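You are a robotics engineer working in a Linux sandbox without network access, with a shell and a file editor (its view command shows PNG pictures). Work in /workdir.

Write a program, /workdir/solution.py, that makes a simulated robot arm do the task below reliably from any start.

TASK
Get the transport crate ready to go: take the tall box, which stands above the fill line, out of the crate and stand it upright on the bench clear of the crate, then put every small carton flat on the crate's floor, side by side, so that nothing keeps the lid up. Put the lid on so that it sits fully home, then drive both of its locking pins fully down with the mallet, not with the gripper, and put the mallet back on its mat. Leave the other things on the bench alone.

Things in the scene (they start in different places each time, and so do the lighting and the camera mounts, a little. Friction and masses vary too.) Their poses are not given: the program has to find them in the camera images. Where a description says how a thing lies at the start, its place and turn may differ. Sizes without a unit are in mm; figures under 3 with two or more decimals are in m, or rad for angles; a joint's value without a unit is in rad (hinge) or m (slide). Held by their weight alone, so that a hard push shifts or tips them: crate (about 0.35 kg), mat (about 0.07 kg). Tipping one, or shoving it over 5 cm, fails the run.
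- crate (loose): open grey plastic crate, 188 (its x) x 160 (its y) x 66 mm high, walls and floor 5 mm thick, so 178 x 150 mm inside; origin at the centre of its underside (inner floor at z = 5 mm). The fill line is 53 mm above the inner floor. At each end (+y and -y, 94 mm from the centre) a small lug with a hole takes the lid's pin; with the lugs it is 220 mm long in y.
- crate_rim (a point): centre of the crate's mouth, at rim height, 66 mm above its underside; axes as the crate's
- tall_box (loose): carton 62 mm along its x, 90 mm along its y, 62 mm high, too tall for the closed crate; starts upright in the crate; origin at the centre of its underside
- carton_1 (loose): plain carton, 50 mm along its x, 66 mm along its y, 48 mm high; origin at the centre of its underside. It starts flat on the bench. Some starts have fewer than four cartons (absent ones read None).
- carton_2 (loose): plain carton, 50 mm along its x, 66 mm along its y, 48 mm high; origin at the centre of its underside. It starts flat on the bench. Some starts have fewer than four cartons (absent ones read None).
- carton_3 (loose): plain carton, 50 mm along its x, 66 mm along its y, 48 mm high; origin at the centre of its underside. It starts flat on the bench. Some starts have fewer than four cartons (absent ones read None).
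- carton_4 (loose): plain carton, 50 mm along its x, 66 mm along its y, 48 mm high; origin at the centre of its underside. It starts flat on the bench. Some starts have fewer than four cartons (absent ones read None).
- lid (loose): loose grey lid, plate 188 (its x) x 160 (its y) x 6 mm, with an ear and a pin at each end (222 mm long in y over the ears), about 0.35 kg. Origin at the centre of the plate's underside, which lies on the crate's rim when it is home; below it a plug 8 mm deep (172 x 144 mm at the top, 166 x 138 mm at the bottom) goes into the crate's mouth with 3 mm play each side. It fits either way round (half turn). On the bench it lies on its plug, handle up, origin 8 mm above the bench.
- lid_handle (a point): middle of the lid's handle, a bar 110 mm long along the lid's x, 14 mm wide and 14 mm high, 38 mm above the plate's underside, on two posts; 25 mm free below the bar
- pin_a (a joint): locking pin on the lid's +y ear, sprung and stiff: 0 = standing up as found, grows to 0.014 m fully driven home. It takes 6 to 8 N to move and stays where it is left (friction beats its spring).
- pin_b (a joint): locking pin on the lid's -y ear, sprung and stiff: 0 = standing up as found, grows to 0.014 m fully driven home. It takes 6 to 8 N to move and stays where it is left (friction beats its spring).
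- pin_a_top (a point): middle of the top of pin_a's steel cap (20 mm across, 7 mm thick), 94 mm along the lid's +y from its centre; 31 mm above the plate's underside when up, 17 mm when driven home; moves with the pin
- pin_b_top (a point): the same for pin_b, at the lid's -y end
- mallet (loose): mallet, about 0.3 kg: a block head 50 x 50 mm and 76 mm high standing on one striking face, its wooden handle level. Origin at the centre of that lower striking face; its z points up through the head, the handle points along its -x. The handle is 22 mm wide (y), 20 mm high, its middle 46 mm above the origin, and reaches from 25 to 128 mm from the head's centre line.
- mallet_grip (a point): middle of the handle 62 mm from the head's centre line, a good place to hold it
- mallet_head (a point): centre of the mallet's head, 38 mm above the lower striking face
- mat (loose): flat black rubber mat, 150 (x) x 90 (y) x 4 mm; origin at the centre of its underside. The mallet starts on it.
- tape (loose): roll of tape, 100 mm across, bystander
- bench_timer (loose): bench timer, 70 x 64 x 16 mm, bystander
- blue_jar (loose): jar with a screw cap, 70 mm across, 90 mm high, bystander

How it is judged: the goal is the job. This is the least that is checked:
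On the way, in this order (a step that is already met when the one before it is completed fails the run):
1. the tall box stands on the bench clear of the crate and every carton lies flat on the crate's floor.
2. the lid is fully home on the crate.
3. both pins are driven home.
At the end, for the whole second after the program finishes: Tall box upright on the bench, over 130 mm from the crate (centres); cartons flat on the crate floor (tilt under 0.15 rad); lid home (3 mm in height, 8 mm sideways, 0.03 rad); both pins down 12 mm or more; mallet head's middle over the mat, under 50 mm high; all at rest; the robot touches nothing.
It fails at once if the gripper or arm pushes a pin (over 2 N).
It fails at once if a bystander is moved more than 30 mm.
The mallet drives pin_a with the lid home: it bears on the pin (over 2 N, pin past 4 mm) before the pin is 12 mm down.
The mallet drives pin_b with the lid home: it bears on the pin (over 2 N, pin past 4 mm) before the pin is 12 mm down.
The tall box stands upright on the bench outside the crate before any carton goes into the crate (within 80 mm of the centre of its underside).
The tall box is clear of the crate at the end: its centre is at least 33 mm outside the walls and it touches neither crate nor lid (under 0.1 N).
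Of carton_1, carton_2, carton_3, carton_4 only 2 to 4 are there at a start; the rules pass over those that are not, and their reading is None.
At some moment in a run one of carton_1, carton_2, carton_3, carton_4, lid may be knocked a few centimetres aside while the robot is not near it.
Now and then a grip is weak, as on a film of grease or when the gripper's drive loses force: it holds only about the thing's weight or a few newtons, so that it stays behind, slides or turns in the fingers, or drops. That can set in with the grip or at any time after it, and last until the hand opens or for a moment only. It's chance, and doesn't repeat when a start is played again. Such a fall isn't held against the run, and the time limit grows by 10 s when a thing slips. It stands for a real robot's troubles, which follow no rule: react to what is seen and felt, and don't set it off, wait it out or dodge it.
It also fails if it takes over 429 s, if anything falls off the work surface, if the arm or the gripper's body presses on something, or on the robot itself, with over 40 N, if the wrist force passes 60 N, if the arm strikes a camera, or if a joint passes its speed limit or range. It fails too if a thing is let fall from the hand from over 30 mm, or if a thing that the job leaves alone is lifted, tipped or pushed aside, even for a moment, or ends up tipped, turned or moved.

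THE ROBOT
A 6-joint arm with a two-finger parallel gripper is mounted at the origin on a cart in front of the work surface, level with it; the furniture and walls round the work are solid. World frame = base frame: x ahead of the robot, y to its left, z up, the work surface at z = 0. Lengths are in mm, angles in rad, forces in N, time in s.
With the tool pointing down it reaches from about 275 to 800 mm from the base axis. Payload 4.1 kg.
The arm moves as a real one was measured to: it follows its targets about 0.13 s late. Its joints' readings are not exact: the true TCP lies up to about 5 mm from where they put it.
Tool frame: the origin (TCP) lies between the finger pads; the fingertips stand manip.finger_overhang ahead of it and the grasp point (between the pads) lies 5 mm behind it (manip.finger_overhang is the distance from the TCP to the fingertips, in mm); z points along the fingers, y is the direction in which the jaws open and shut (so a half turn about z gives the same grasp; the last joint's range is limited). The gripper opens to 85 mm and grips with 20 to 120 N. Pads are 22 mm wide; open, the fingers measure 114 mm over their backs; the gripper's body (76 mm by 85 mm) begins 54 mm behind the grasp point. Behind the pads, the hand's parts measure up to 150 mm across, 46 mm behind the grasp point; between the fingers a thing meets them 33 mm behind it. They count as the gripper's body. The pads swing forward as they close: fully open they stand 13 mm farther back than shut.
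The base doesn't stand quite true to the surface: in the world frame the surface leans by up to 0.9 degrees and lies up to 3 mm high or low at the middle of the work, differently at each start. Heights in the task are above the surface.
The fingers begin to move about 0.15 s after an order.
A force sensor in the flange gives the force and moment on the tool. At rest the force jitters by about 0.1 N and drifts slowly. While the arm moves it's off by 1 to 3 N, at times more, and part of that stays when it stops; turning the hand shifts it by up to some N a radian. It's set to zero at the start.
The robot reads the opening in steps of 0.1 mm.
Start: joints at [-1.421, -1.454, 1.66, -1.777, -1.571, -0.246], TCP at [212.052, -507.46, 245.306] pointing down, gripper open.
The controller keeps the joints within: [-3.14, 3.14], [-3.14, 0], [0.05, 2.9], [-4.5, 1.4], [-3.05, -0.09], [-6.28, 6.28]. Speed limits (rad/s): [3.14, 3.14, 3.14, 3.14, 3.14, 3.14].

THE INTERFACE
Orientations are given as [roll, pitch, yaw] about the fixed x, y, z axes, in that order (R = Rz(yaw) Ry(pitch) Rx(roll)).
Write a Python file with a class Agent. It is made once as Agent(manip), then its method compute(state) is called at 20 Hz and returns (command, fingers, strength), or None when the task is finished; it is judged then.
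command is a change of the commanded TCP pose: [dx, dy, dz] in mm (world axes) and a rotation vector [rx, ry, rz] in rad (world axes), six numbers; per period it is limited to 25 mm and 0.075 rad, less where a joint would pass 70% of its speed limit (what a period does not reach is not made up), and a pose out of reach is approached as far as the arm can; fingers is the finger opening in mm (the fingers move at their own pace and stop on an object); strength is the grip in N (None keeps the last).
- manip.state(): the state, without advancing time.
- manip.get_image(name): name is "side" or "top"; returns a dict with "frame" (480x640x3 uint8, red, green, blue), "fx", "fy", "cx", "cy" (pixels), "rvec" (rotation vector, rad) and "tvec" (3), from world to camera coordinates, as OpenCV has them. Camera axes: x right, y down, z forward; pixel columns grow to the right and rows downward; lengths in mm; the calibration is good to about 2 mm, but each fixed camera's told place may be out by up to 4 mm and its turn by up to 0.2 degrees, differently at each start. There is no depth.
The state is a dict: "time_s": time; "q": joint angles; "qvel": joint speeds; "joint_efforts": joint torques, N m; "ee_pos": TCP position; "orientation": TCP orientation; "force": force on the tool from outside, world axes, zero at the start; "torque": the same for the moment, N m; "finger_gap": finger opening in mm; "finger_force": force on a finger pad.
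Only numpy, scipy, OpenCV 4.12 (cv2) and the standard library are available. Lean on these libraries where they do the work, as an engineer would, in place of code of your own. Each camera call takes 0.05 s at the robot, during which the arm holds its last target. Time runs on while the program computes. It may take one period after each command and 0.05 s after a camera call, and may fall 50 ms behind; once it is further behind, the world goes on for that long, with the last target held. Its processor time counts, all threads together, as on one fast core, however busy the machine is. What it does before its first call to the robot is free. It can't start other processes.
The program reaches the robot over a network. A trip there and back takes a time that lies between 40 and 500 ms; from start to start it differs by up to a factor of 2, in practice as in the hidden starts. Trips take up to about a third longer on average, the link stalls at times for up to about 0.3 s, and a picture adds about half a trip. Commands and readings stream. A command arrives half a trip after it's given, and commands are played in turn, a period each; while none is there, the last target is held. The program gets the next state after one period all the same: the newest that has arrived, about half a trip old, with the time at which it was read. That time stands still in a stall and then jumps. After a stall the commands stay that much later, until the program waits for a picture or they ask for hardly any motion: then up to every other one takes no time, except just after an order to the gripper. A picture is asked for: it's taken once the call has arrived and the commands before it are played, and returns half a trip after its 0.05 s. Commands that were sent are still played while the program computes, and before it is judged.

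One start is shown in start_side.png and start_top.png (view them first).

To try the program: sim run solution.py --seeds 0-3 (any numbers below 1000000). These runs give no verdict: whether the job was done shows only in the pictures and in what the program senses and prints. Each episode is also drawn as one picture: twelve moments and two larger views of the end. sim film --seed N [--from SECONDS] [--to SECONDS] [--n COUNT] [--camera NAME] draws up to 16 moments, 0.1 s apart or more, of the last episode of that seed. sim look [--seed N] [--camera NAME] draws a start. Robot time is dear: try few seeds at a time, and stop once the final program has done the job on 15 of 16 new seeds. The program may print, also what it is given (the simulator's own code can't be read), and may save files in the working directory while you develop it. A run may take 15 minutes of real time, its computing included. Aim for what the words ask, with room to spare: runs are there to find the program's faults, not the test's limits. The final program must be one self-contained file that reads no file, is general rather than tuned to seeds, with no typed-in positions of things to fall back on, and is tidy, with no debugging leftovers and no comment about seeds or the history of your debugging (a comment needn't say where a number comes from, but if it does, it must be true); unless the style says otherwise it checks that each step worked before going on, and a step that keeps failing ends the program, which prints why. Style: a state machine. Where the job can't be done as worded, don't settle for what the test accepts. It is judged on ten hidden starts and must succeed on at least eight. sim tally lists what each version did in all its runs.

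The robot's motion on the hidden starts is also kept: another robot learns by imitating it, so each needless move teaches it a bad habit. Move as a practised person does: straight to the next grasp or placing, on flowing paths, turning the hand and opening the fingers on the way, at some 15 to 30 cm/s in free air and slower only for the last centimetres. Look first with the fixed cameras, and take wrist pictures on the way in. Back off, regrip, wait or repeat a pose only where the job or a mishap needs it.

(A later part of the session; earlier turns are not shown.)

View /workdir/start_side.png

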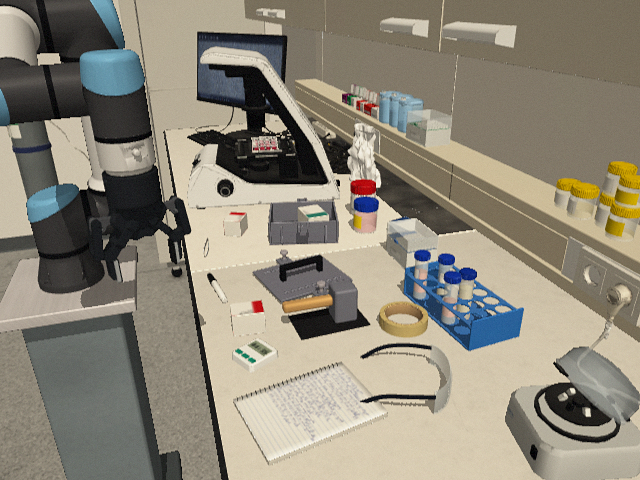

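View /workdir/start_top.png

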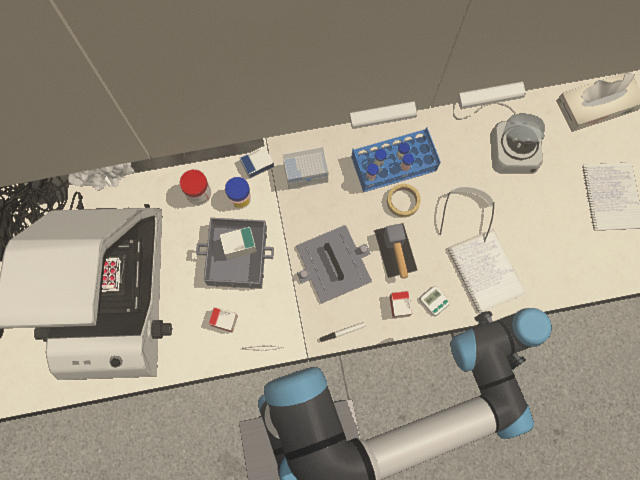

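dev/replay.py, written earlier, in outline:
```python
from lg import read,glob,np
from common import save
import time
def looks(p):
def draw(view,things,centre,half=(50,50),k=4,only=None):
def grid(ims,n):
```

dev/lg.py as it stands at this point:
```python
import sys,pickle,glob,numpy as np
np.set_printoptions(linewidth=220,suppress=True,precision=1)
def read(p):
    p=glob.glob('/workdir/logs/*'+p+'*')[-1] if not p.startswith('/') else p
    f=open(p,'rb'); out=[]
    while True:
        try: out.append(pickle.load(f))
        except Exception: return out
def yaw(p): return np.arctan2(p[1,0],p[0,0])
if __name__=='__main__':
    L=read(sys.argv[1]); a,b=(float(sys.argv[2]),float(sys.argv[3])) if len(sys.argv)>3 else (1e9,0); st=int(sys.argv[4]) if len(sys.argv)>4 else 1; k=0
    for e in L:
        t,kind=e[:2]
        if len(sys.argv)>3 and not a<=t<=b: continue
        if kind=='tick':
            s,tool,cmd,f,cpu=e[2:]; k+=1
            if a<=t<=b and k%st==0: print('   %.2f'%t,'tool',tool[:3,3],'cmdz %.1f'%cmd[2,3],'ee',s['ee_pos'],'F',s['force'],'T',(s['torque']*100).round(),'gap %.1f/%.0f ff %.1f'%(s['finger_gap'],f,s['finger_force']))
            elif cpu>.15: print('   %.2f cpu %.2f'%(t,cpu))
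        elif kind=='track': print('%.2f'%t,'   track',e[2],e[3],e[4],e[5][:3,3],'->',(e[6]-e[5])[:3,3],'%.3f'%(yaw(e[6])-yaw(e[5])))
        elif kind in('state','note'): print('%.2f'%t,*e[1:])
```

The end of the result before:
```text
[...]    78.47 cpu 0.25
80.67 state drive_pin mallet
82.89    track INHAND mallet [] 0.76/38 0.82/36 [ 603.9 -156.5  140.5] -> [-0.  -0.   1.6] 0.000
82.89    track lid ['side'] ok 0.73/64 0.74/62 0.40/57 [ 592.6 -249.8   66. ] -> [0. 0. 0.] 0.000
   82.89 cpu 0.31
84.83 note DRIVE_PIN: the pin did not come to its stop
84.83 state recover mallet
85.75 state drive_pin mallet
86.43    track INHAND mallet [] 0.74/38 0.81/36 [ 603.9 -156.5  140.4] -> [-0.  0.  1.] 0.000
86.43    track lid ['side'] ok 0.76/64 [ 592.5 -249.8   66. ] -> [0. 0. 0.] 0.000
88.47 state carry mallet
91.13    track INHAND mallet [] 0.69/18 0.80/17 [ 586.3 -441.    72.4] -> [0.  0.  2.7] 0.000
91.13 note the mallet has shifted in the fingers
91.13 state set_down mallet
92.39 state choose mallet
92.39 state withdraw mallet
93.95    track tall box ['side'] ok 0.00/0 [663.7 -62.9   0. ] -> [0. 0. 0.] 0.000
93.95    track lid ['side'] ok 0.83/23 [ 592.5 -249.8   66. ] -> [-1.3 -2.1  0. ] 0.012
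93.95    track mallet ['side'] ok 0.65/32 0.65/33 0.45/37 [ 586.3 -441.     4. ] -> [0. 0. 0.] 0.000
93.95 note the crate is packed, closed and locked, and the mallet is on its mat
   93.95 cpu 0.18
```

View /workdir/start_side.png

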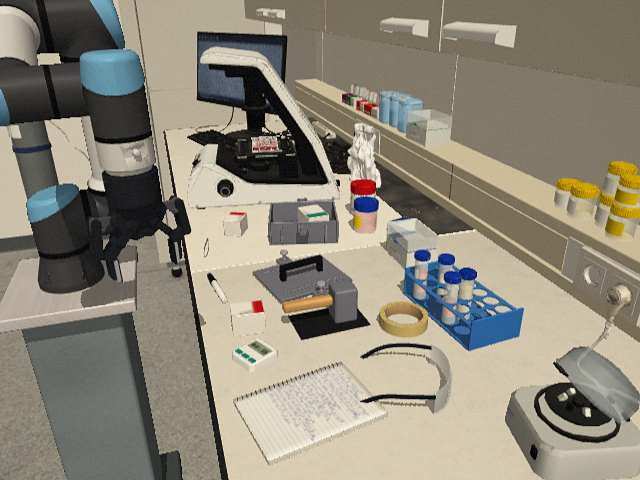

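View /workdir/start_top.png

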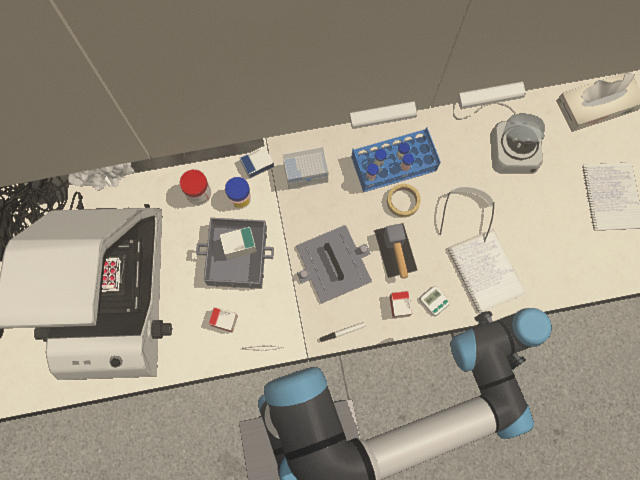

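```bash
cd /workdir/dev; export OMP_NUM_THREADS=1 OPENBLAS_NUM_THREADS=1; cat > t_lid.py <<'E'
from replay import *
ims=[]
for p,t0 in (('491_550',36.62),('491_550',44.48),('491_74',55.51),('491_74',82.89)):
    for t,st,V,things,job,cal,tool in looks(p):
        if abs(t-t0)<.3:
            ims.append(draw(V[0],things,things[2].middle,(90,60),5,only=[things[2]]))
save('h',grid(ims,2))
E
python t_lid.py
```

View /workdir/pics/h.png

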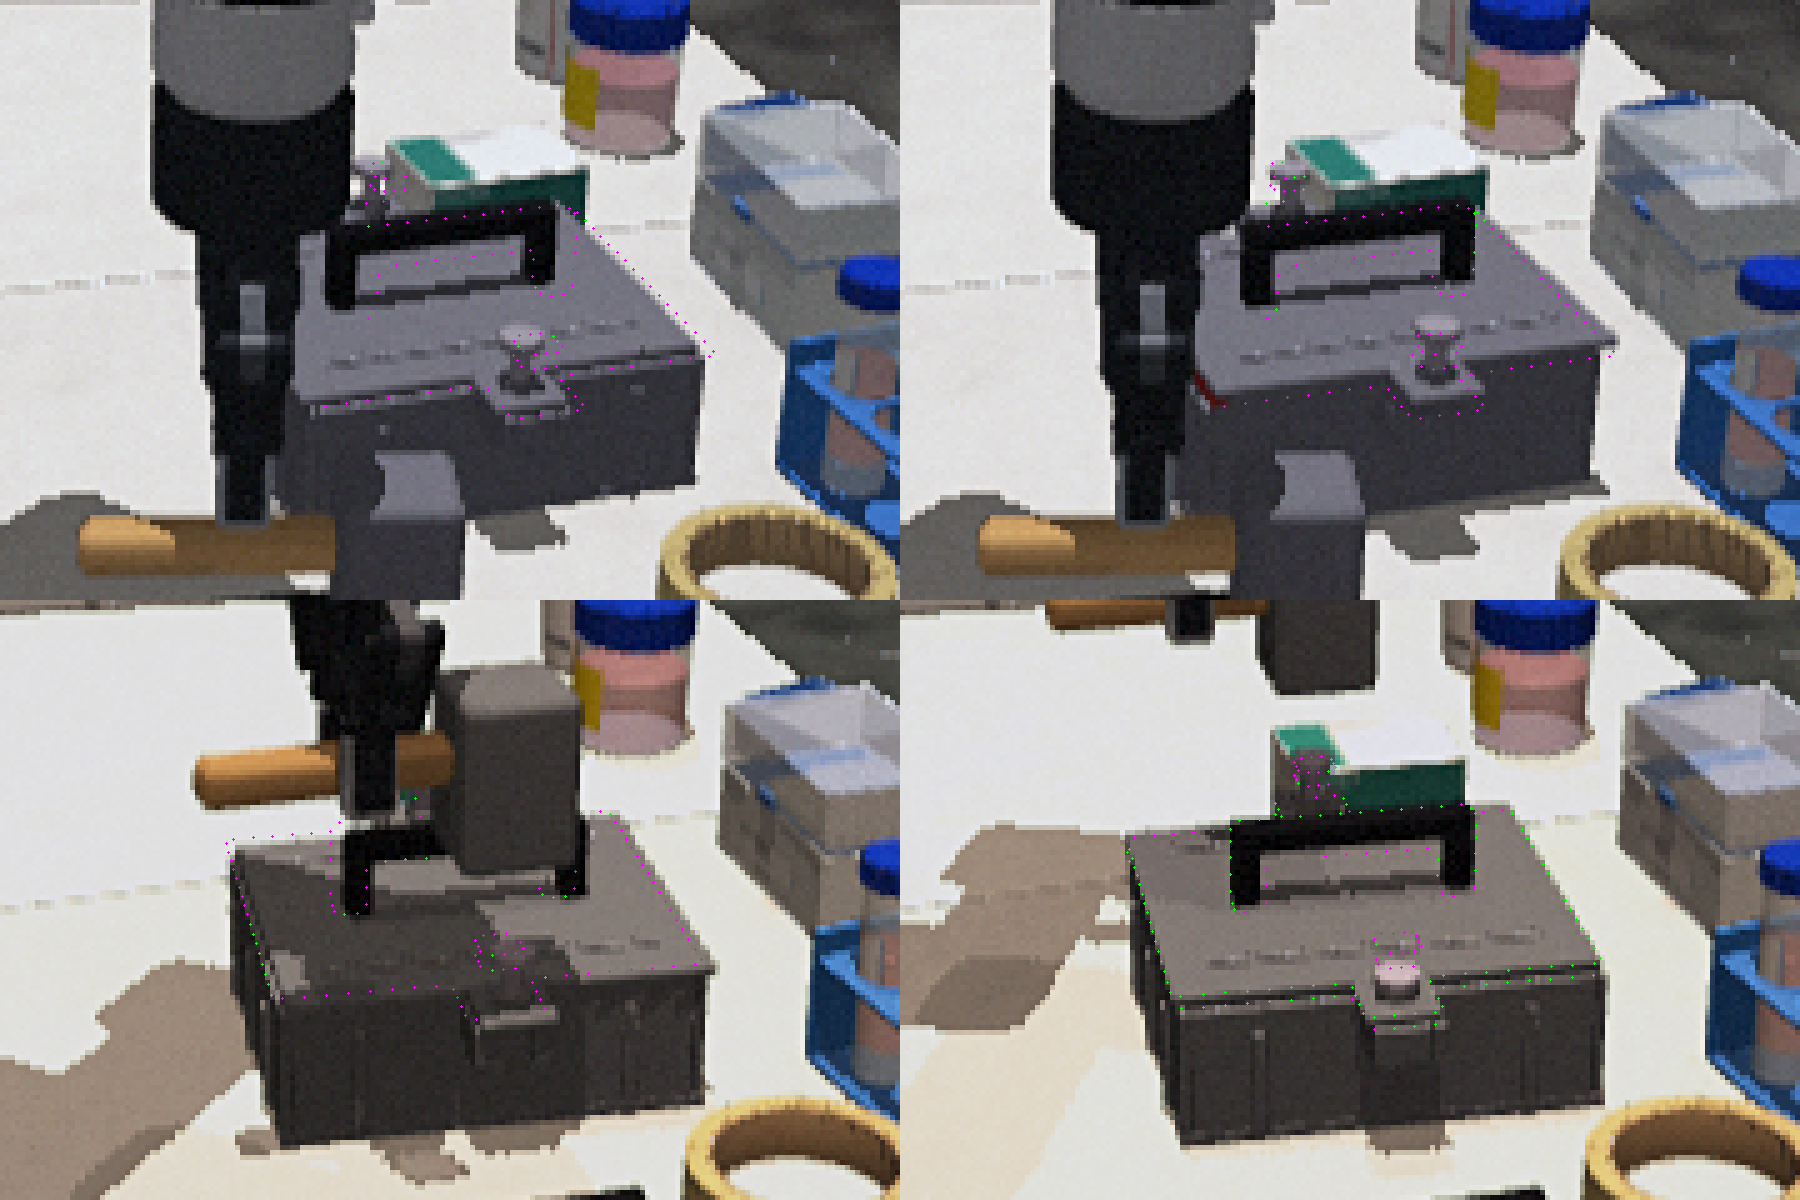

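```bash
cd /workdir/dev; export OMP_NUM_THREADS=1 OPENBLAS_NUM_THREADS=1; cat > t_lid.py <<'E'
from replay import *
ims=[]
for p,t0 in (('491_550',23.26),('491_550',27.72),('491_550',30.67),('491_550',33.52)):
    for t,st,V,things,job,cal,tool in looks(p):
        if abs(t-t0)<.3:
            ims.append(draw(V[0],things,things[2].middle,(64,48),7,only=[things[2]]))
            for fr in (LEVEL,FREE):
                f=refine(LID,things[2].pose,V,[x for x in things if x is not things[2]],fr); print(t,f.score,f.expected,(f.pose-things[2].pose)[:3,3],turn_between(things[2].pose,f.pose)*1000)
save('h',grid(ims,2))
E
python t_lid.py; python lg.py 491_550 29 35.5 2 | cut -c1-200
```

View /workdir/pics/h.png

```text
23.2583 0.7841397483832574 62.97999922841788 [ 0.4 -1.1  0. ] [ 0.   0.  19.3]
23.2583 0.8149736480938874 63.164364649991086 [ -4.  -20.6   7.9] [ 1.3  7.4 13.9]
27.7167 0.6560461767810335 82.73999879091978 [ 1.  -0.4  0. ] [ 0.   0.  35.9]
27.7167 0.6996391899405345 83.74738951364573 [ 0.2 -3.9  2.1] [22.2  9.3 23. ]
30.6667 0.7897387054977716 11.03999983549118 [-0.5  0.9  0. ] [  0.    0.  -35.2]
30.6667 0.7825448954395525 10.566142881404044 [ 0.2  1.7 -0.3] [-36.6 -44.9 -37.7]
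33.525 0.7793313505214681 68.34465986858623 [-3.1 -2.2  0. ] [ -0.  -0. -11.]
33.525 0.7997886629791134 67.7226492095602 [ 3.8 16.1 -9.6] [ 1.5 -6.  -9.2]
29.09    track lid ['side'] ok 0.67/93 0.65/92 0.24/86 [560.8 133.6   8. ] -> [-0.1 -0.5  0. ] 0.006
29.09 state grasp lid
   29.09 cpu 0.24
   29.24 tool [560.9 133.6  81.9] cmdz 81.3 ee [559.9 133.   81.8] F [-0.7  0.3 -0.8] T [ 2.  3. -2.] gap 36.0/36 ff 0.0
   29.32 tool [560.9 133.6  78.7] cmdz 78.1 ee [559.9 133.   81.7] F [-0.8  0.4 -0.8] T [ 2.  2. -1.] gap 36.0/36 ff 0.0
   29.43 tool [560.9 133.5  71.6] cmdz 71.0 ee [559.9 133.   81.7] F [-0.4  0.3 -0.6] T [ 2.  3. -0.] gap 36.0/36 ff 0.0
   29.53 tool [560.8 133.4  61.8] cmdz 61.2 ee [559.9 133.   81.8] F [-0.9  0.3 -0.7] T [1. 2. 0.] gap 36.0/36 ff 0.0
   29.63 tool [560.8 133.3  52. ] cmdz 51.4 ee [559.9 133.   81.7] F [-0.5  0.4 -0.7] T [1. 2. 0.] gap 36.0/36 ff 0.0
   29.74 tool [560.7 133.2  45. ] cmdz 44.4 ee [559.9 133.   80.9] F [-0.5  0.4 -0.3] T [ 3.  2. -1.] gap 36.0/36 ff 0.0
   29.83 tool [560.7 133.1  41.8] cmdz 41.1 ee [560.  132.9  78.1] F [-0.7  0.4  0. ] T [ 2.  1. -1.] gap 36.0/36 ff 0.0
   29.93 tool [560.7 133.1  41.3] cmdz 40.7 ee [560.1 132.9  71.6] F [0.1 0.1 0.8] T [ 1.  2. -0.] gap 36.0/36 ff 0.0
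   30.04 tool [560.7 133.1  41.3] cmdz 40.7 ee [560.1 132.8  61.7] F [-0.2  0.8  0.5] T [0. 1. 1.] gap 36.0/0 ff 0.0
30.67    track crate ['top'] ok 0.90/119 [ 600.2 -254.9   -0. ] -> [0. 0. 0.] 0.000
30.67    track tall box ['top'] ok 0.94/51 [680.4 -78.2   0. ] -> [0. 0. 0.] 0.000
30.67    track mat ['top'] ok 0.95/44 [ 481.4 -416.9    0. ] -> [0. 0. 0.] 0.000
30.67    track mallet ['top'] ok 0.88/40 [ 520.7 -416.5    4. ] -> [0. 0. 0.] 0.000
30.67    track carton ['top'] ok 0.95/71 [ 634.3 -254.9    5. ] -> [0. 0. 0.] 0.000
30.67    track carton ['top', 'side'] ok 0.91/213 0.92/206 [ 565.2 -256.2    5. ] -> [-1.4  1.5  0. ] -0.008
30.67 state carry lid
   30.72 tool [560.8 133.1  42.2] cmdz 41.6 ee [560.3 132.6  40.7] F [-0.9  0.4  0.6] T [11. -4. -4.] gap 13.5/0 ff 30.1
   30.82 tool [560.8 133.1  48.5] cmdz 47.9 ee [560.3 132.6  40.7] F [-0.4  0.3  0.3] T [ 9. -3. -4.] gap 13.5/0 ff 30.1
   30.92 tool [561.1 130.4  62.4] cmdz 61.8 ee [560.3 132.6  40.7] F [-0.5  0.4  0.5] T [12. -4. -4.] gap 13.5/0 ff 30.1
   31.02 tool [562.  121.3  81.7] cmdz 81.1 ee [560.3 132.6  40.7] F [-0.7  0.2  0.5] T [12. -3. -3.] gap 13.5/0 ff 30.1
   31.11 tool [563.7 104.3 101.9] cmdz 101.2 ee [560.3 132.6  40.8] F [ 0.5  0.5 -1.4] T [ 13. -26.  -2.] gap 13.5/0 ff 29.8
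   31.22 tool [566.1  81.5 119. ] cmdz 118.3 ee [559.8 132.6  41.7] F [-1.1  0.7 -5.2] T [ 5.  2. -1.] gap 13.5/0 ff 29.0
   31.31 tool [568.6  56.7 129.1] cmdz 128.3 ee [559.6 132.3  46.8] F [-0.7  0.9 -6.1] T [ 9.  1. -1.] gap 13.5/0 ff 29.0
   31.41 tool [571.1  31.9 132.2] cmdz 131.4 ee [559.8 129.8  58.8] F [-0.9  2.  -5.7] T [19.  2. -1.] gap 13.5/0 ff 29.0
   31.52 tool [573.6   7.2 132.3] cmdz 131.5 ee [560.7 120.9  78. ] F [-0.3  3.1 -5.6] T [24.  2. -0.] gap 13.5/0 ff 29.1
   31.62 tool [576.1 -17.6 132.3] cmdz 131.5 ee [562.3 105.3  97.5] F [-1.   2.1 -4. ] T [21.  3. -0.] gap 13.5/0 ff 29.1
   31.70 tool [578.7 -42.3 132.3] cmdz 131.5 ee [564.1  87.7 112. ] F [-0.7  1.5 -3.5] T [11.  2. -0.] gap 13.5/0 ff 29.1
   31.81 tool [581.2 -67.1 132.3] cmdz 131.5 ee [566.6  61.9 124.8] F [-1.3  0.9 -3.6] T [ 4.  1. -0.] gap 13.5/0 ff 29.1
   31.91 tool [583.7 -91.9 132.3] cmdz 131.5 ee [569.   37.3 129.7] F [-0.7  1.5 -6.3] T [ 2.  0. -0.] gap 13.5/0 ff 29.1
   32.01 tool [ 586.2 -116.6  132.3] cmdz 131.5 ee [571.3  12.6 130.9] F [-1.5  1.  -4.9] T [ 3.  1. -0.] gap 13.5/0 ff 29.1
   32.11 tool [ 588.7 -141.4  132.3] cmdz 131.5 ee [573.8 -12.1 131.1] F [-0.6 -0.4 -3.6] T [ 1. -0.  0.] gap 13.5/0 ff 29.1
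   32.22 tool [ 591.3 -166.2  132.3] cmdz 131.6 ee [576.5 -38.8 131.1] F [-2.   0.5 -4.2] T [ 1. -0. -2.] gap 13.5/0 ff 29.1
   32.32 tool [ 593.8 -190.9  132.3] cmdz 131.6 ee [579.  -63.6 131.1] F [-0.4  0.6 -4.8] T [ 2.  1. -2.] gap 13.5/0 ff 29.1
   32.42 tool [ 596.2 -215.3  132.3] cmdz 131.7 ee [581.5 -88.3 131.1] F [-1.8  0.3 -3.4] T [ 3.  0. -1.] gap 13.5/0 ff 29.1
   32.50 tool [ 598.3 -235.6  132.3] cmdz 131.7 ee [ 583.6 -108.9  131.1] F [-1.2 -0.6 -5.1] T [0. 1. 1.] gap 13.5/0 ff 29.1
   32.60 tool [ 599.6 -248.6  132. ] cmdz 131.4 ee [ 586.1 -133.6  131.2] F [-1.2 -1.  -4.6] T [-0.  1. -1.] gap 13.5/0 ff 29.1
   32.72 tool [ 600.2 -254.2  126.7] cmdz 126.1 ee [ 589.  -162.4  131.1] F [-1.9  1.2 -4.1] T [ 8. 14.  5.] gap 13.4/0 ff 33.8
   32.82 tool [ 600.3 -255.   124.3] cmdz 123.7 ee [ 591.6 -187.2  131.2] F [-2.   1.1 -3.4] T [ 0.  2. -2.] gap 13.4/0 ff 33.8
   32.92 tool [ 600.3 -255.   124.3] cmdz 123.7 ee [ 594.  -211.2  131.2] F [-2.3 -0.8 -4. ] T [-12.   0.  -0.] gap 13.4/0 ff 33.7
33.52    track INHAND lid [] 0.69/69 0.71/68 [ 600.2 -254.9   91. ] -> [-0.   0.  -2.1] 0.000
33.52 state set_down lid
   33.59 tool [ 600.2 -254.9  123.7] cmdz 123.2 ee [ 598.3 -255.1  123.3] F [-1.8  0.5 -4.4] T [ 1. -0. -1.] gap 13.4/0 ff 33.8
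   33.68 tool [ 600.2 -255.   120.1] cmdz 119.6 ee [ 598.3 -255.   123.2] F [-2.   0.3 -4.5] T [2. 2. 1.] gap 13.4/0 ff 33.8
   33.78 tool [ 600.3 -255.   113.5] cmdz 113.0 ee [ 598.3 -255.1  123.3] F [-2.1  0.3 -4.5] T [0. 1. 0.] gap 13.4/0 ff 33.8
   33.89 tool [ 600.3 -255.   107. ] cmdz 106.5 ee [ 598.3 -255.1  123.3] F [-2.3  0.2 -4.6] T [ 2.  1. -0.] gap 13.4/0 ff 33.8
   33.98 tool [ 600.3 -255.   103.4] cmdz 102.9 ee [ 598.3 -255.1  123.2] F [-2.3  0.4 -4.3] T [ 2.  3. -1.] gap 13.4/0 ff 33.8
   34.08 tool [ 600.3 -255.   102.8] cmdz 102.3 ee [ 598.4 -255.1  122.5] F [-1.6 -0.  -4. ] T [2. 1. 1.] gap 13.4/0 ff 33.8
   34.19 tool [ 600.3 -255.   102.8] cmdz 102.3 ee [ 598.4 -255.1  119.1] F [-1.5 -0.  -3.7] T [ 1.  2. -0.] gap 13.4/30 ff 33.8
   34.29 tool [ 600.3 -255.   102.8] cmdz 102.3 ee [ 598.5 -255.1  113.4] F [-1.6 -0.  -4.4] T [-0.  1.  0.] gap 13.4/30 ff 33.8
34.38 state choose lid
34.38 state approach mallet
   34.38 tool [ 600.3 -255.   102.9] cmdz 102.4 ee [ 598.5 -255.1  107.7] F [-2.3  0.2 -4.9] T [ 0. -1. -1.] gap 13.4/30 ff 33.8
   34.48 tool [ 600.3 -255.   106.8] cmdz 106.3 ee [ 598.5 -255.1  103.6] F [-1.8  0.5 -4.7] T [-0.  2. -1.] gap 13.4/30 ff 33.8
   34.58 tool [ 600.3 -255.   118. ] cmdz 117.5 ee [ 598.5 -255.1  102.2] F [-2.  -0.  -4.1] T [ 1. -1. -0.] gap 13.4/30 ff 33.8
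   34.68 tool [ 599.7 -255.6  132.8] cmdz 132.3 ee [ 598.7 -255.2  102. ] F [-2.1  0.2  0.2] T [ 0.  3. -1.] gap 18.1/30 ff 0.0
   34.78 tool [ 595.9 -259.6  143.9] cmdz 143.4 ee [ 598.8 -255.3  102.3] F [-2.   0.3 -0.4] T [ 2.  3. -0.] gap 29.8/44 ff 0.0
   34.89 tool [ 586.8 -269.2  147.8] cmdz 147.1 ee [ 598.7 -255.3  102.8] F [-1.6  0.7 -0.3] T [0. 3. 0.] gap 30.0/44 ff 0.0
   34.98 tool [ 572.8 -284.   147.9] cmdz 147.1 ee [ 598.6 -255.2  105.5] F [-1.8  0.4 -0.6] T [ 2.  2. -1.] gap 30.0/44 ff 0.0
   35.09 tool [ 555.9 -301.8  147.9] cmdz 146.9 ee [ 598.5 -255.3  116.4] F [-2.4  0.3 -0.6] T [ 2.  3. -0.] gap 30.0/44 ff 0.0
   35.19 tool [ 538.8 -319.9  147.2] cmdz 146.0 ee [ 597.7 -256.2  129.8] F [-2.3  0.2 -0.7] T [ 6. -1.  0.] gap 30.0/44 ff 0.0
   35.29 tool [ 521.7 -338.   142.5] cmdz 141.1 ee [ 594.  -260.1  140.8] F [-1.6  1.4  1.1] T [11. -3. -0.] gap 35.9/44 ff 0.0
   35.39 tool [ 504.6 -356.   132. ] cmdz 130.4 ee [ 585.5 -268.9  145.8] F [-1.   1.7  0.7] T [ 9. -5. -0.] gap 43.9/44 ff 0.0
   35.48 tool [ 487.7 -373.8  117.4] cmdz 115.7 ee [ 574.9 -280.1  146.9] F [-0.9  0.4  0.4] T [ 7. -3.  1.] gap 44.0/44 ff 0.0
```

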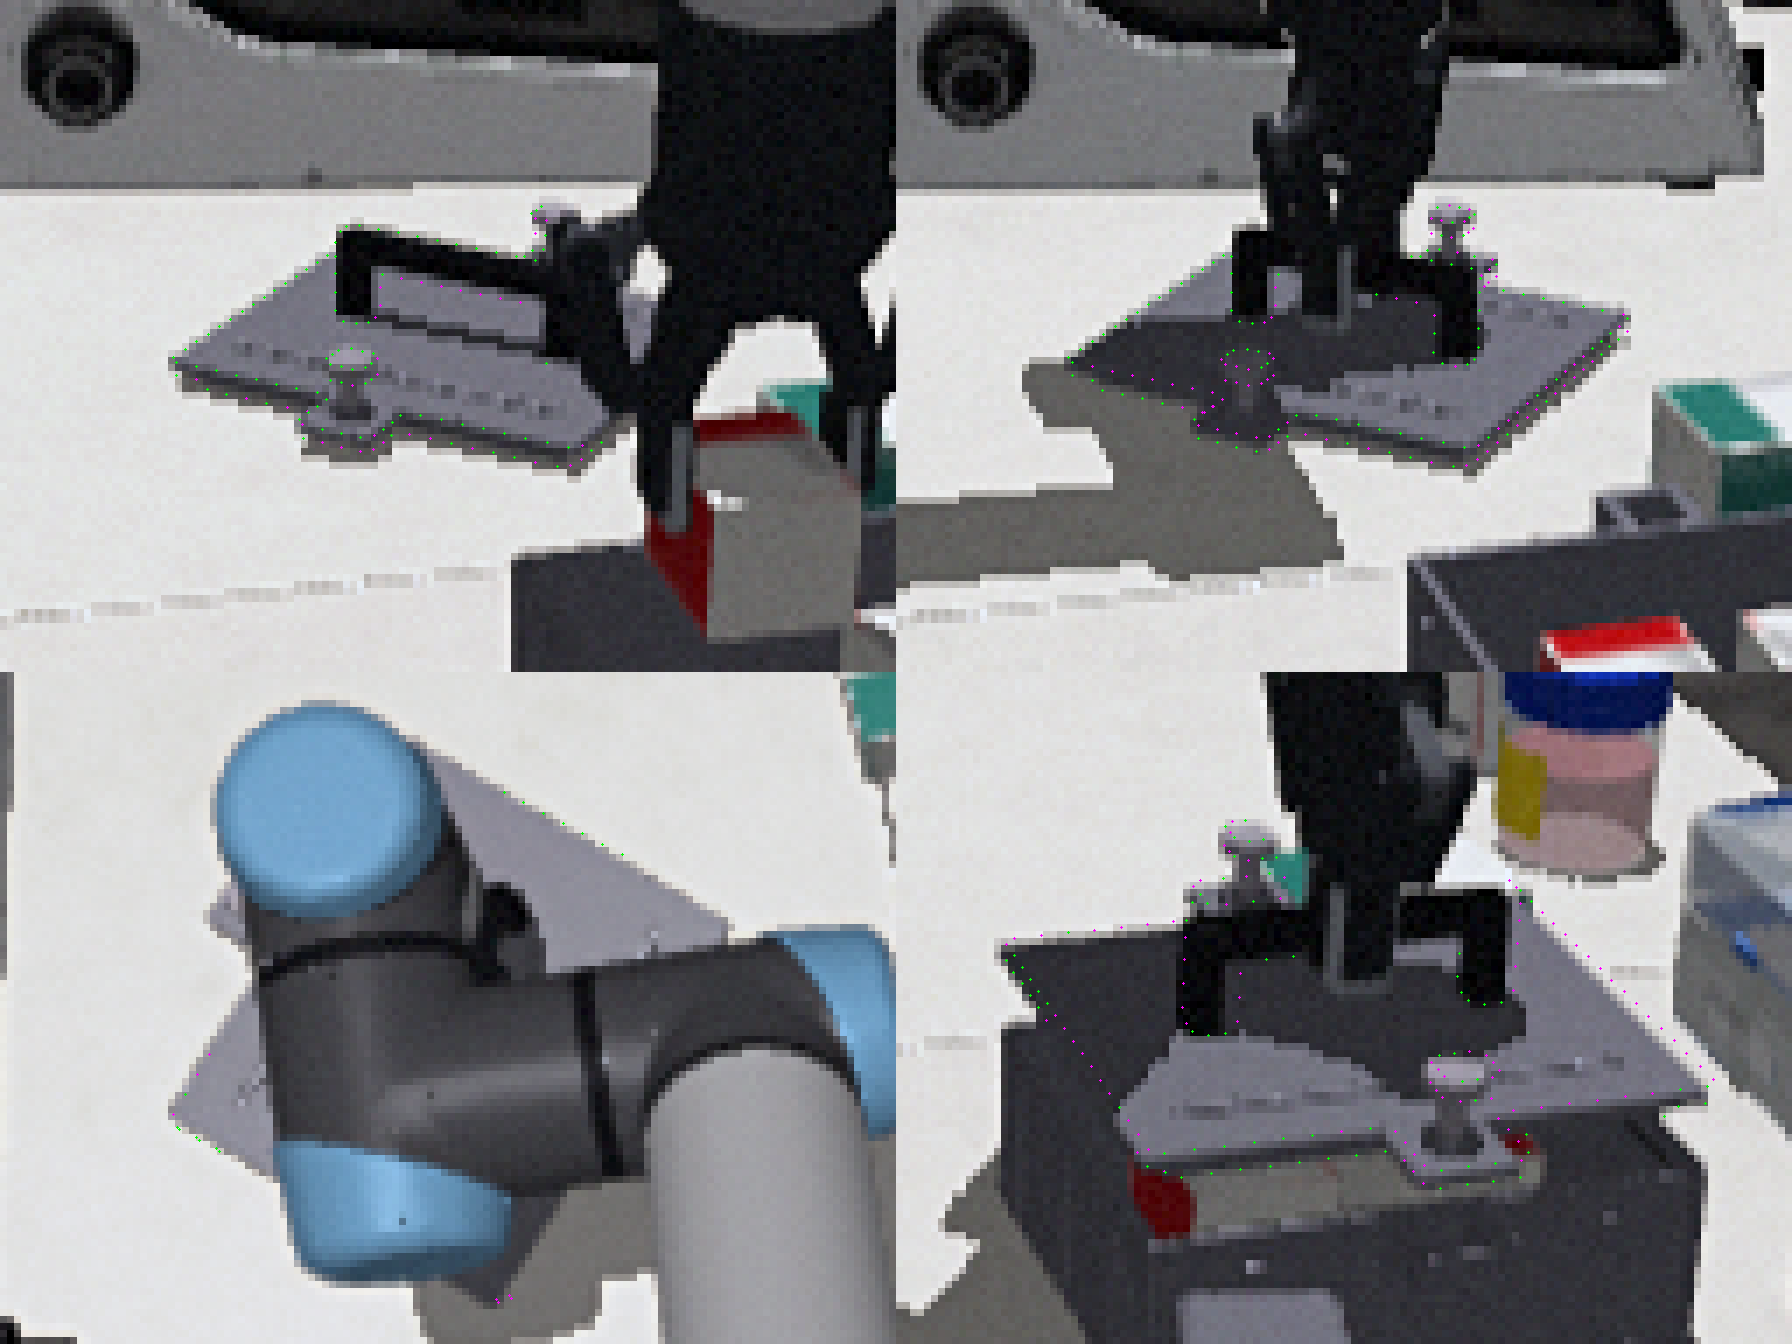

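```bash
cd /workdir/dev; export OMP_NUM_THREADS=1 OPENBLAS_NUM_THREADS=1; cat > t_lid2.py <<'E'
from replay import *
np.set_printoptions(precision=1)
for p in '139_322 139_672 138_301 139_607 491_372 491_550 491_64 491_74 640_265 669_236'.split():
    print(p); after=False; pv=None
    for t,st,V,things,job,cal,tool in looks(p):
        crate,lid=things[0],things[2]; oth=lambda a:[x for x in things if x is not a]
        if job and job[0]=='lid' and job[2] and V[0].name=='side':
            a,j,d,_=tool[:3].T; a=a*np.sign(a[0])
            fr=np.array([np.r_[a,0,0,0],np.r_[-d,0,0,0]]).T
            f=refine(LID,lid.pose,V,oth(lid),fr); c=refine(CRATE,crate.pose,V,oth(crate),fr)
            g=refine(LID,lid.pose,V,oth(lid),np.c_[fr,np.r_[0,0,0,j]])
            print('  %.1f hover: crate yaw %.2f lid along %.1f up %.1f (%.2f/%.0f) [with pivot %.1f %.1f %.3f] crate along %.1f up %.1f (%.2f/%.0f)'%(t,np.arctan2(a[1],a[0]),(f.pose-lid.pose)[:3,3]@a,(f.pose-lid.pose)[2,3],f.score,f.expected,(g.pose-lid.pose)[:3,3]@a,(g.pose-lid.pose)[2,3],turn_between(lid.pose,g.pose)@j,(c.pose-crate.pose)[:3,3]@a,(c.pose-crate.pose)[2,3],c.score,c.expected))
            after=True
        elif after and V[0].name=='top' and job[0]=='mallet':
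            W=V if len(V)>1 else V+pv
            f=refine(LID,lid.pose,W,oth(lid)); g=refine(LID,lid.pose,W,oth(lid),FREE); h=refine(LID,lid.pose,V[:1],oth(lid))
            L=lambda f:(np.linalg.inv(crate.pose)@f.pose)[:3,3]*np.array([np.sign(crate.pose[0,0])]*2+[1])
            print('  %.1f after: top'%t,L(h),'%.2f/%.0f'%(h.score,h.expected),'both',L(f),'%.2f/%.0f'%(f.score,f.expected),'free',L(g),turn_between(crate.pose if angle_between(crate.pose,g.pose)<1 else crate.pose@HALF_TURN,g.pose)*1000,'%.2f'%g.score)
        pv=V
E
python t_lid2.py
```

```text
139_322
Traceback (most recent call last):
  File "/workdir/dev/t_lid2.py", line 6, in <module>
    crate,lid=things[0],things[2]; oth=lambda a:[x for x in things if x is not a]
              ~~~~~~^^^
IndexError: list index out of range
```

```bash
cd /workdir/dev; export OMP_NUM_THREADS=1 OPENBLAS_NUM_THREADS=1; sed -i 's/        crate,lid=things\[0\]/        if not things: continue\n        crate,lid=things[0]/' t_lid2.py; python t_lid2.py
```

```text
139_322
  49.9 hover: crate yaw -0.24 lid along 1.2 up -0.2 (0.64/47) [with pivot 1.2 -0.2 0.002] crate along -0.4 up 0.9 (0.76/55)
  55.6 after: top [ 1.1 -0.5 66. ] 0.84/67 both [ 1.1 -0.5 66. ] 0.84/67 free [ 3.6  1.  57.4] [20.9 -7.1  1.1] 0.85
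139_672
  30.4 hover: crate yaw 0.22 lid along -0.3 up 0.6 (0.78/64) [with pivot -0.5 0.6 0.010] crate along 1.1 up -0.6 (0.75/52)
  34.6 after: top [-0.3  0.3 66. ] 0.85/55 both [-0.5 -0.2 66. ] 0.83/119 free [-0.1  0.1 64.9] [-3.3  6.1 -9.6] 0.83
138_301
139_607
491_372
  48.6 hover: crate yaw -0.21 lid along 0.3 up -0.7 (0.64/51) [with pivot 0.2 -0.8 -0.005] crate along -0.1 up 0.5 (0.59/45)
  54.5 after: top [-5.5  6.  66. ] 0.87/48 both [-5.6  6.  66. ] 0.86/52 free [-4.9  6.4 63.7] [-6.3 -1.8  2.1] 0.88
491_550
  33.5 hover: crate yaw 0.04 lid along -2.3 up -1.4 (0.78/68) [with pivot -2.1 -1.4 -0.009] crate along 0.1 up 0.7 (0.63/53)
  41.4 hover: crate yaw 0.04 lid along -0.8 up 0.0 (0.73/70) [with pivot -0.7 0.1 -0.006] crate along -4.5 up 3.7 (0.49/54)
491_64
  36.2 hover: crate yaw -0.21 lid along 0.5 up 1.1 (0.73/50) [with pivot 0.4 1.2 0.007] crate along 0.5 up -0.3 (0.78/46)
  42.5 after: top [ 0.1 -1.2 66. ] 0.90/65 both [ 0.1 -1.2 66. ] 0.90/65 free [ 1.3  0.5 60.8] [35.4 -7.3 -0.5] 0.91
491_74
  48.1 hover: crate yaw -0.11 lid along 0.2 up 1.1 (0.84/65) [with pivot 0.2 1.3 -0.006] crate along 0.0 up 0.2 (0.84/62)
  53.5 after: top [ 0.2  0.3 66. ] 0.89/65 both [ 0.3  0.3 66. ] 0.90/80 free [ 0.2  0.2 66.3] [-4.3 -3.  -4.7] 0.91
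  63.4 hover: crate yaw -0.11 lid along 0.3 up -0.2 (0.83/65) [with pivot 0.2 0.0 -0.004] crate along 2.0 up -1.0 (0.83/60)
  68.5 after: top [ 0.6 -0.3 66. ] 0.76/69 both [ 0.8 -0.1 66. ] 0.77/86 free [-0.2  0.2 68.5] [ 12.7  -1.1 -12.6] 0.78
  70.8 after: top [-1.9  4.1 66. ] 0.76/59 both [-1.8  5.2 66. ] 0.75/114 free [-2.5  4.9 68.2] [22.9 -7.6  1.3] 0.83
  73.2 after: top [-2.   4.1 66. ] 0.76/68 both [-1.9  5.2 66. ] 0.77/131 free [-2.6  4.9 68.2] [23.  -9.   2.2] 0.84
  76.5 after: top [-1.2  3.4 66. ] 0.77/66 both [-1.   3.9 66. ] 0.79/87 free [-1.7  4.2 67.8] [22.3 -7.8 -4. ] 0.83
640_265
  39.6 hover: crate yaw -0.06 lid along 0.8 up -1.2 (0.77/54) [with pivot 0.8 -1.2 0.004] crate along 0.0 up 0.3 (0.86/69)
  45.0 after: top [ 0.9 -0.7 66. ] 0.88/68 both [ 0.8 -0.7 66. ] 0.88/68 free [ 0.4 -0.3 67.7] [25.8 -4.9  2. ] 0.89
669_236
  47.4 hover: crate yaw -0.14 lid along -0.4 up 0.4 (0.76/65) [with pivot -0.4 0.4 -0.003] crate along -0.5 up -1.0 (0.72/68)
  52.1 after: top [ 0.1  1.  66. ] 0.80/69 both [-0.1  0.8 66. ] 0.82/85 free [ 0.2  0.7 64.7] [-9.9  6.9 -9.8] 0.83
```

```bash
cd /workdir/dev; export OMP_NUM_THREADS=1 OPENBLAS_NUM_THREADS=1; python lg.py 491_372 | awk '$1>44' | cut -c1-170; cat > t_lid.py <<'E'
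from replay import *
ims=[]
for t,st,V,things,job,cal,tool in looks('491_372'):
    if 48<t<60:
        print(t,st); ims.append(draw(V[0],things,things[0].middle+[0,0,60],(75,56),4,only=[things[2],things[0]]))
save('h',grid(ims,3))
E
python t_lid.py
```

View /workdir/pics/h.png

```text
45.33    track lid ['side'] ok 0.72/79 0.72/79 0.38/71 [ 622.2 -188.3    8. ] -> [0. 0. 0.] 0.000
45.33 state grasp lid
   45.33 cpu 0.29
46.11    track crate ['top'] ok 0.89/118 [629.3 144.7  -0. ] -> [0. 0. 0.] 0.000
46.11    track tall box ['top'] ok 0.93/136 [502.9 -17.3   0. ] -> [0. 0. 0.] 0.000
46.11    track mat ['top'] ok 0.91/23 [ 478.2 -406.8    0. ] -> [0. 0. 0.] 0.000
46.11    track mallet ['top'] ok 0.86/36 [ 517.5 -403.3    4. ] -> [0. 0. 0.] 0.000
46.11    track carton ['top'] ok 0.92/122 [656.2 101.8   5. ] -> [0. 0. 0.] 0.000
46.11    track carton ['top'] ok 0.95/76 [671.1 172.8   5. ] -> [0. 0. 0.] 0.000
46.11    track carton ['top', 'side'] ok 0.91/188 0.91/171 [595.  151.8   5. ] -> [-0.1 -0.1  0. ] -0.012
46.11 state carry lid
48.64    track INHAND lid [] 0.64/50 0.65/50 [629.3 144.7  91. ] -> [-0.   0.  -0.6] 0.000
48.64 state set_down lid
   48.64 cpu 0.18
49.56 state choose lid
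49.56 state approach mallet
53.15    track mallet ['side'] ok 0.83/37 [ 517.4 -403.3    4. ] -> [0. 0. 0.] 0.000
53.15 state grasp mallet
54.53    track crate ['top'] ok 0.92/60 [629.2 144.7  -0. ] -> [-1.6  3.1  0. ] 0.004
54.53    track tall box ['top'] ok 0.94/136 [502.8 -17.3   0. ] -> [0. 0. 0.] 0.000
54.53    track mat ['top'] ok 0.74/6 [ 478.1 -406.7    0. ] -> [0. 0. 0.] 0.000
54.53    track carton ['top'] ok 0.00/0 [656.2 101.9   5. ] -> [0. 0. 0.] 0.000
54.53    track carton ['top'] ok 0.00/0 [594.9 151.7   5. ] -> [0. 0. 0.] 0.000
54.53    track carton ['top'] ok 0.00/0 [671.  172.8   5. ] -> [0. 0. 0.] 0.000
54.53    track lid ['top', 'side'] ok 0.73/66 0.85/51 0.27/71 0.85/53 [629.3 144.7  66. ] -> [-3.5  6.7  0. ] -0.000
54.53 state drive_pin mallet
   54.53 cpu 0.50
57.93    track INHAND mallet [] 0.71/11 0.73/11 0.73/11 0.70/11 0.52/7 [606.6  59.4 138.3] -> [ 0.  -0.   1.5] 0.000
57.93    track lid ['side'] ok 0.81/54 [625.8 151.5  66. ] -> [0. 0. 0.] 0.000
   57.93 cpu 0.20
59.58 note DRIVE_PIN: the pin did not come to its stop
59.58 state recover mallet
60.52 state drive_pin mallet
   60.52 cpu 0.30
61.23    track INHAND mallet [] 0.67/11 0.76/10 [606.7  59.4 138.3] -> [ 0.  -0.  -0.2] 0.000
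61.23    track lid ['side'] ok 0.79/54 [625.8 151.5  66. ] -> [0. 0. 0.] 0.000
63.08 state drive_pin mallet
65.28    track INHAND mallet [] 0.80/10 0.80/10 [645.  243.4 179.6] -> [ 0.   0.  -1.2] 0.000
65.28    track lid ['side'] ok 0.73/69 0.72/64 0.42/66 [625.8 151.4  66. ] -> [-1.5 -2.1  0. ] -0.004
   65.28 cpu 0.32
67.64 state carry mallet
71.74    track INHAND mallet [] 0.81/37 0.82/37 [ 517.1 -402.4   72.5] -> [-0.  -0.  -0.3] 0.000
71.74 state set_down mallet
72.99 state choose mallet
72.99 state withdraw mallet
74.54    track tall box ['side'] ok 0.78/18 [502.9 -17.3   0. ] -> [0. 0. 0.] 0.000
74.54    track lid ['side'] ok 0.50/3 [624.3 149.3  66. ] -> [0. 0. 0.] 0.000
74.54    track mallet ['side'] ok 0.84/44 [ 517.2 -402.4    4. ] -> [-0.6 -1.5  0. ] -0.011
74.54 note the crate is packed, closed and locked, and the mallet is on its mat
48.6417 carry
53.15 approach
54.4833 grasp
57.9333 drive_pin
```

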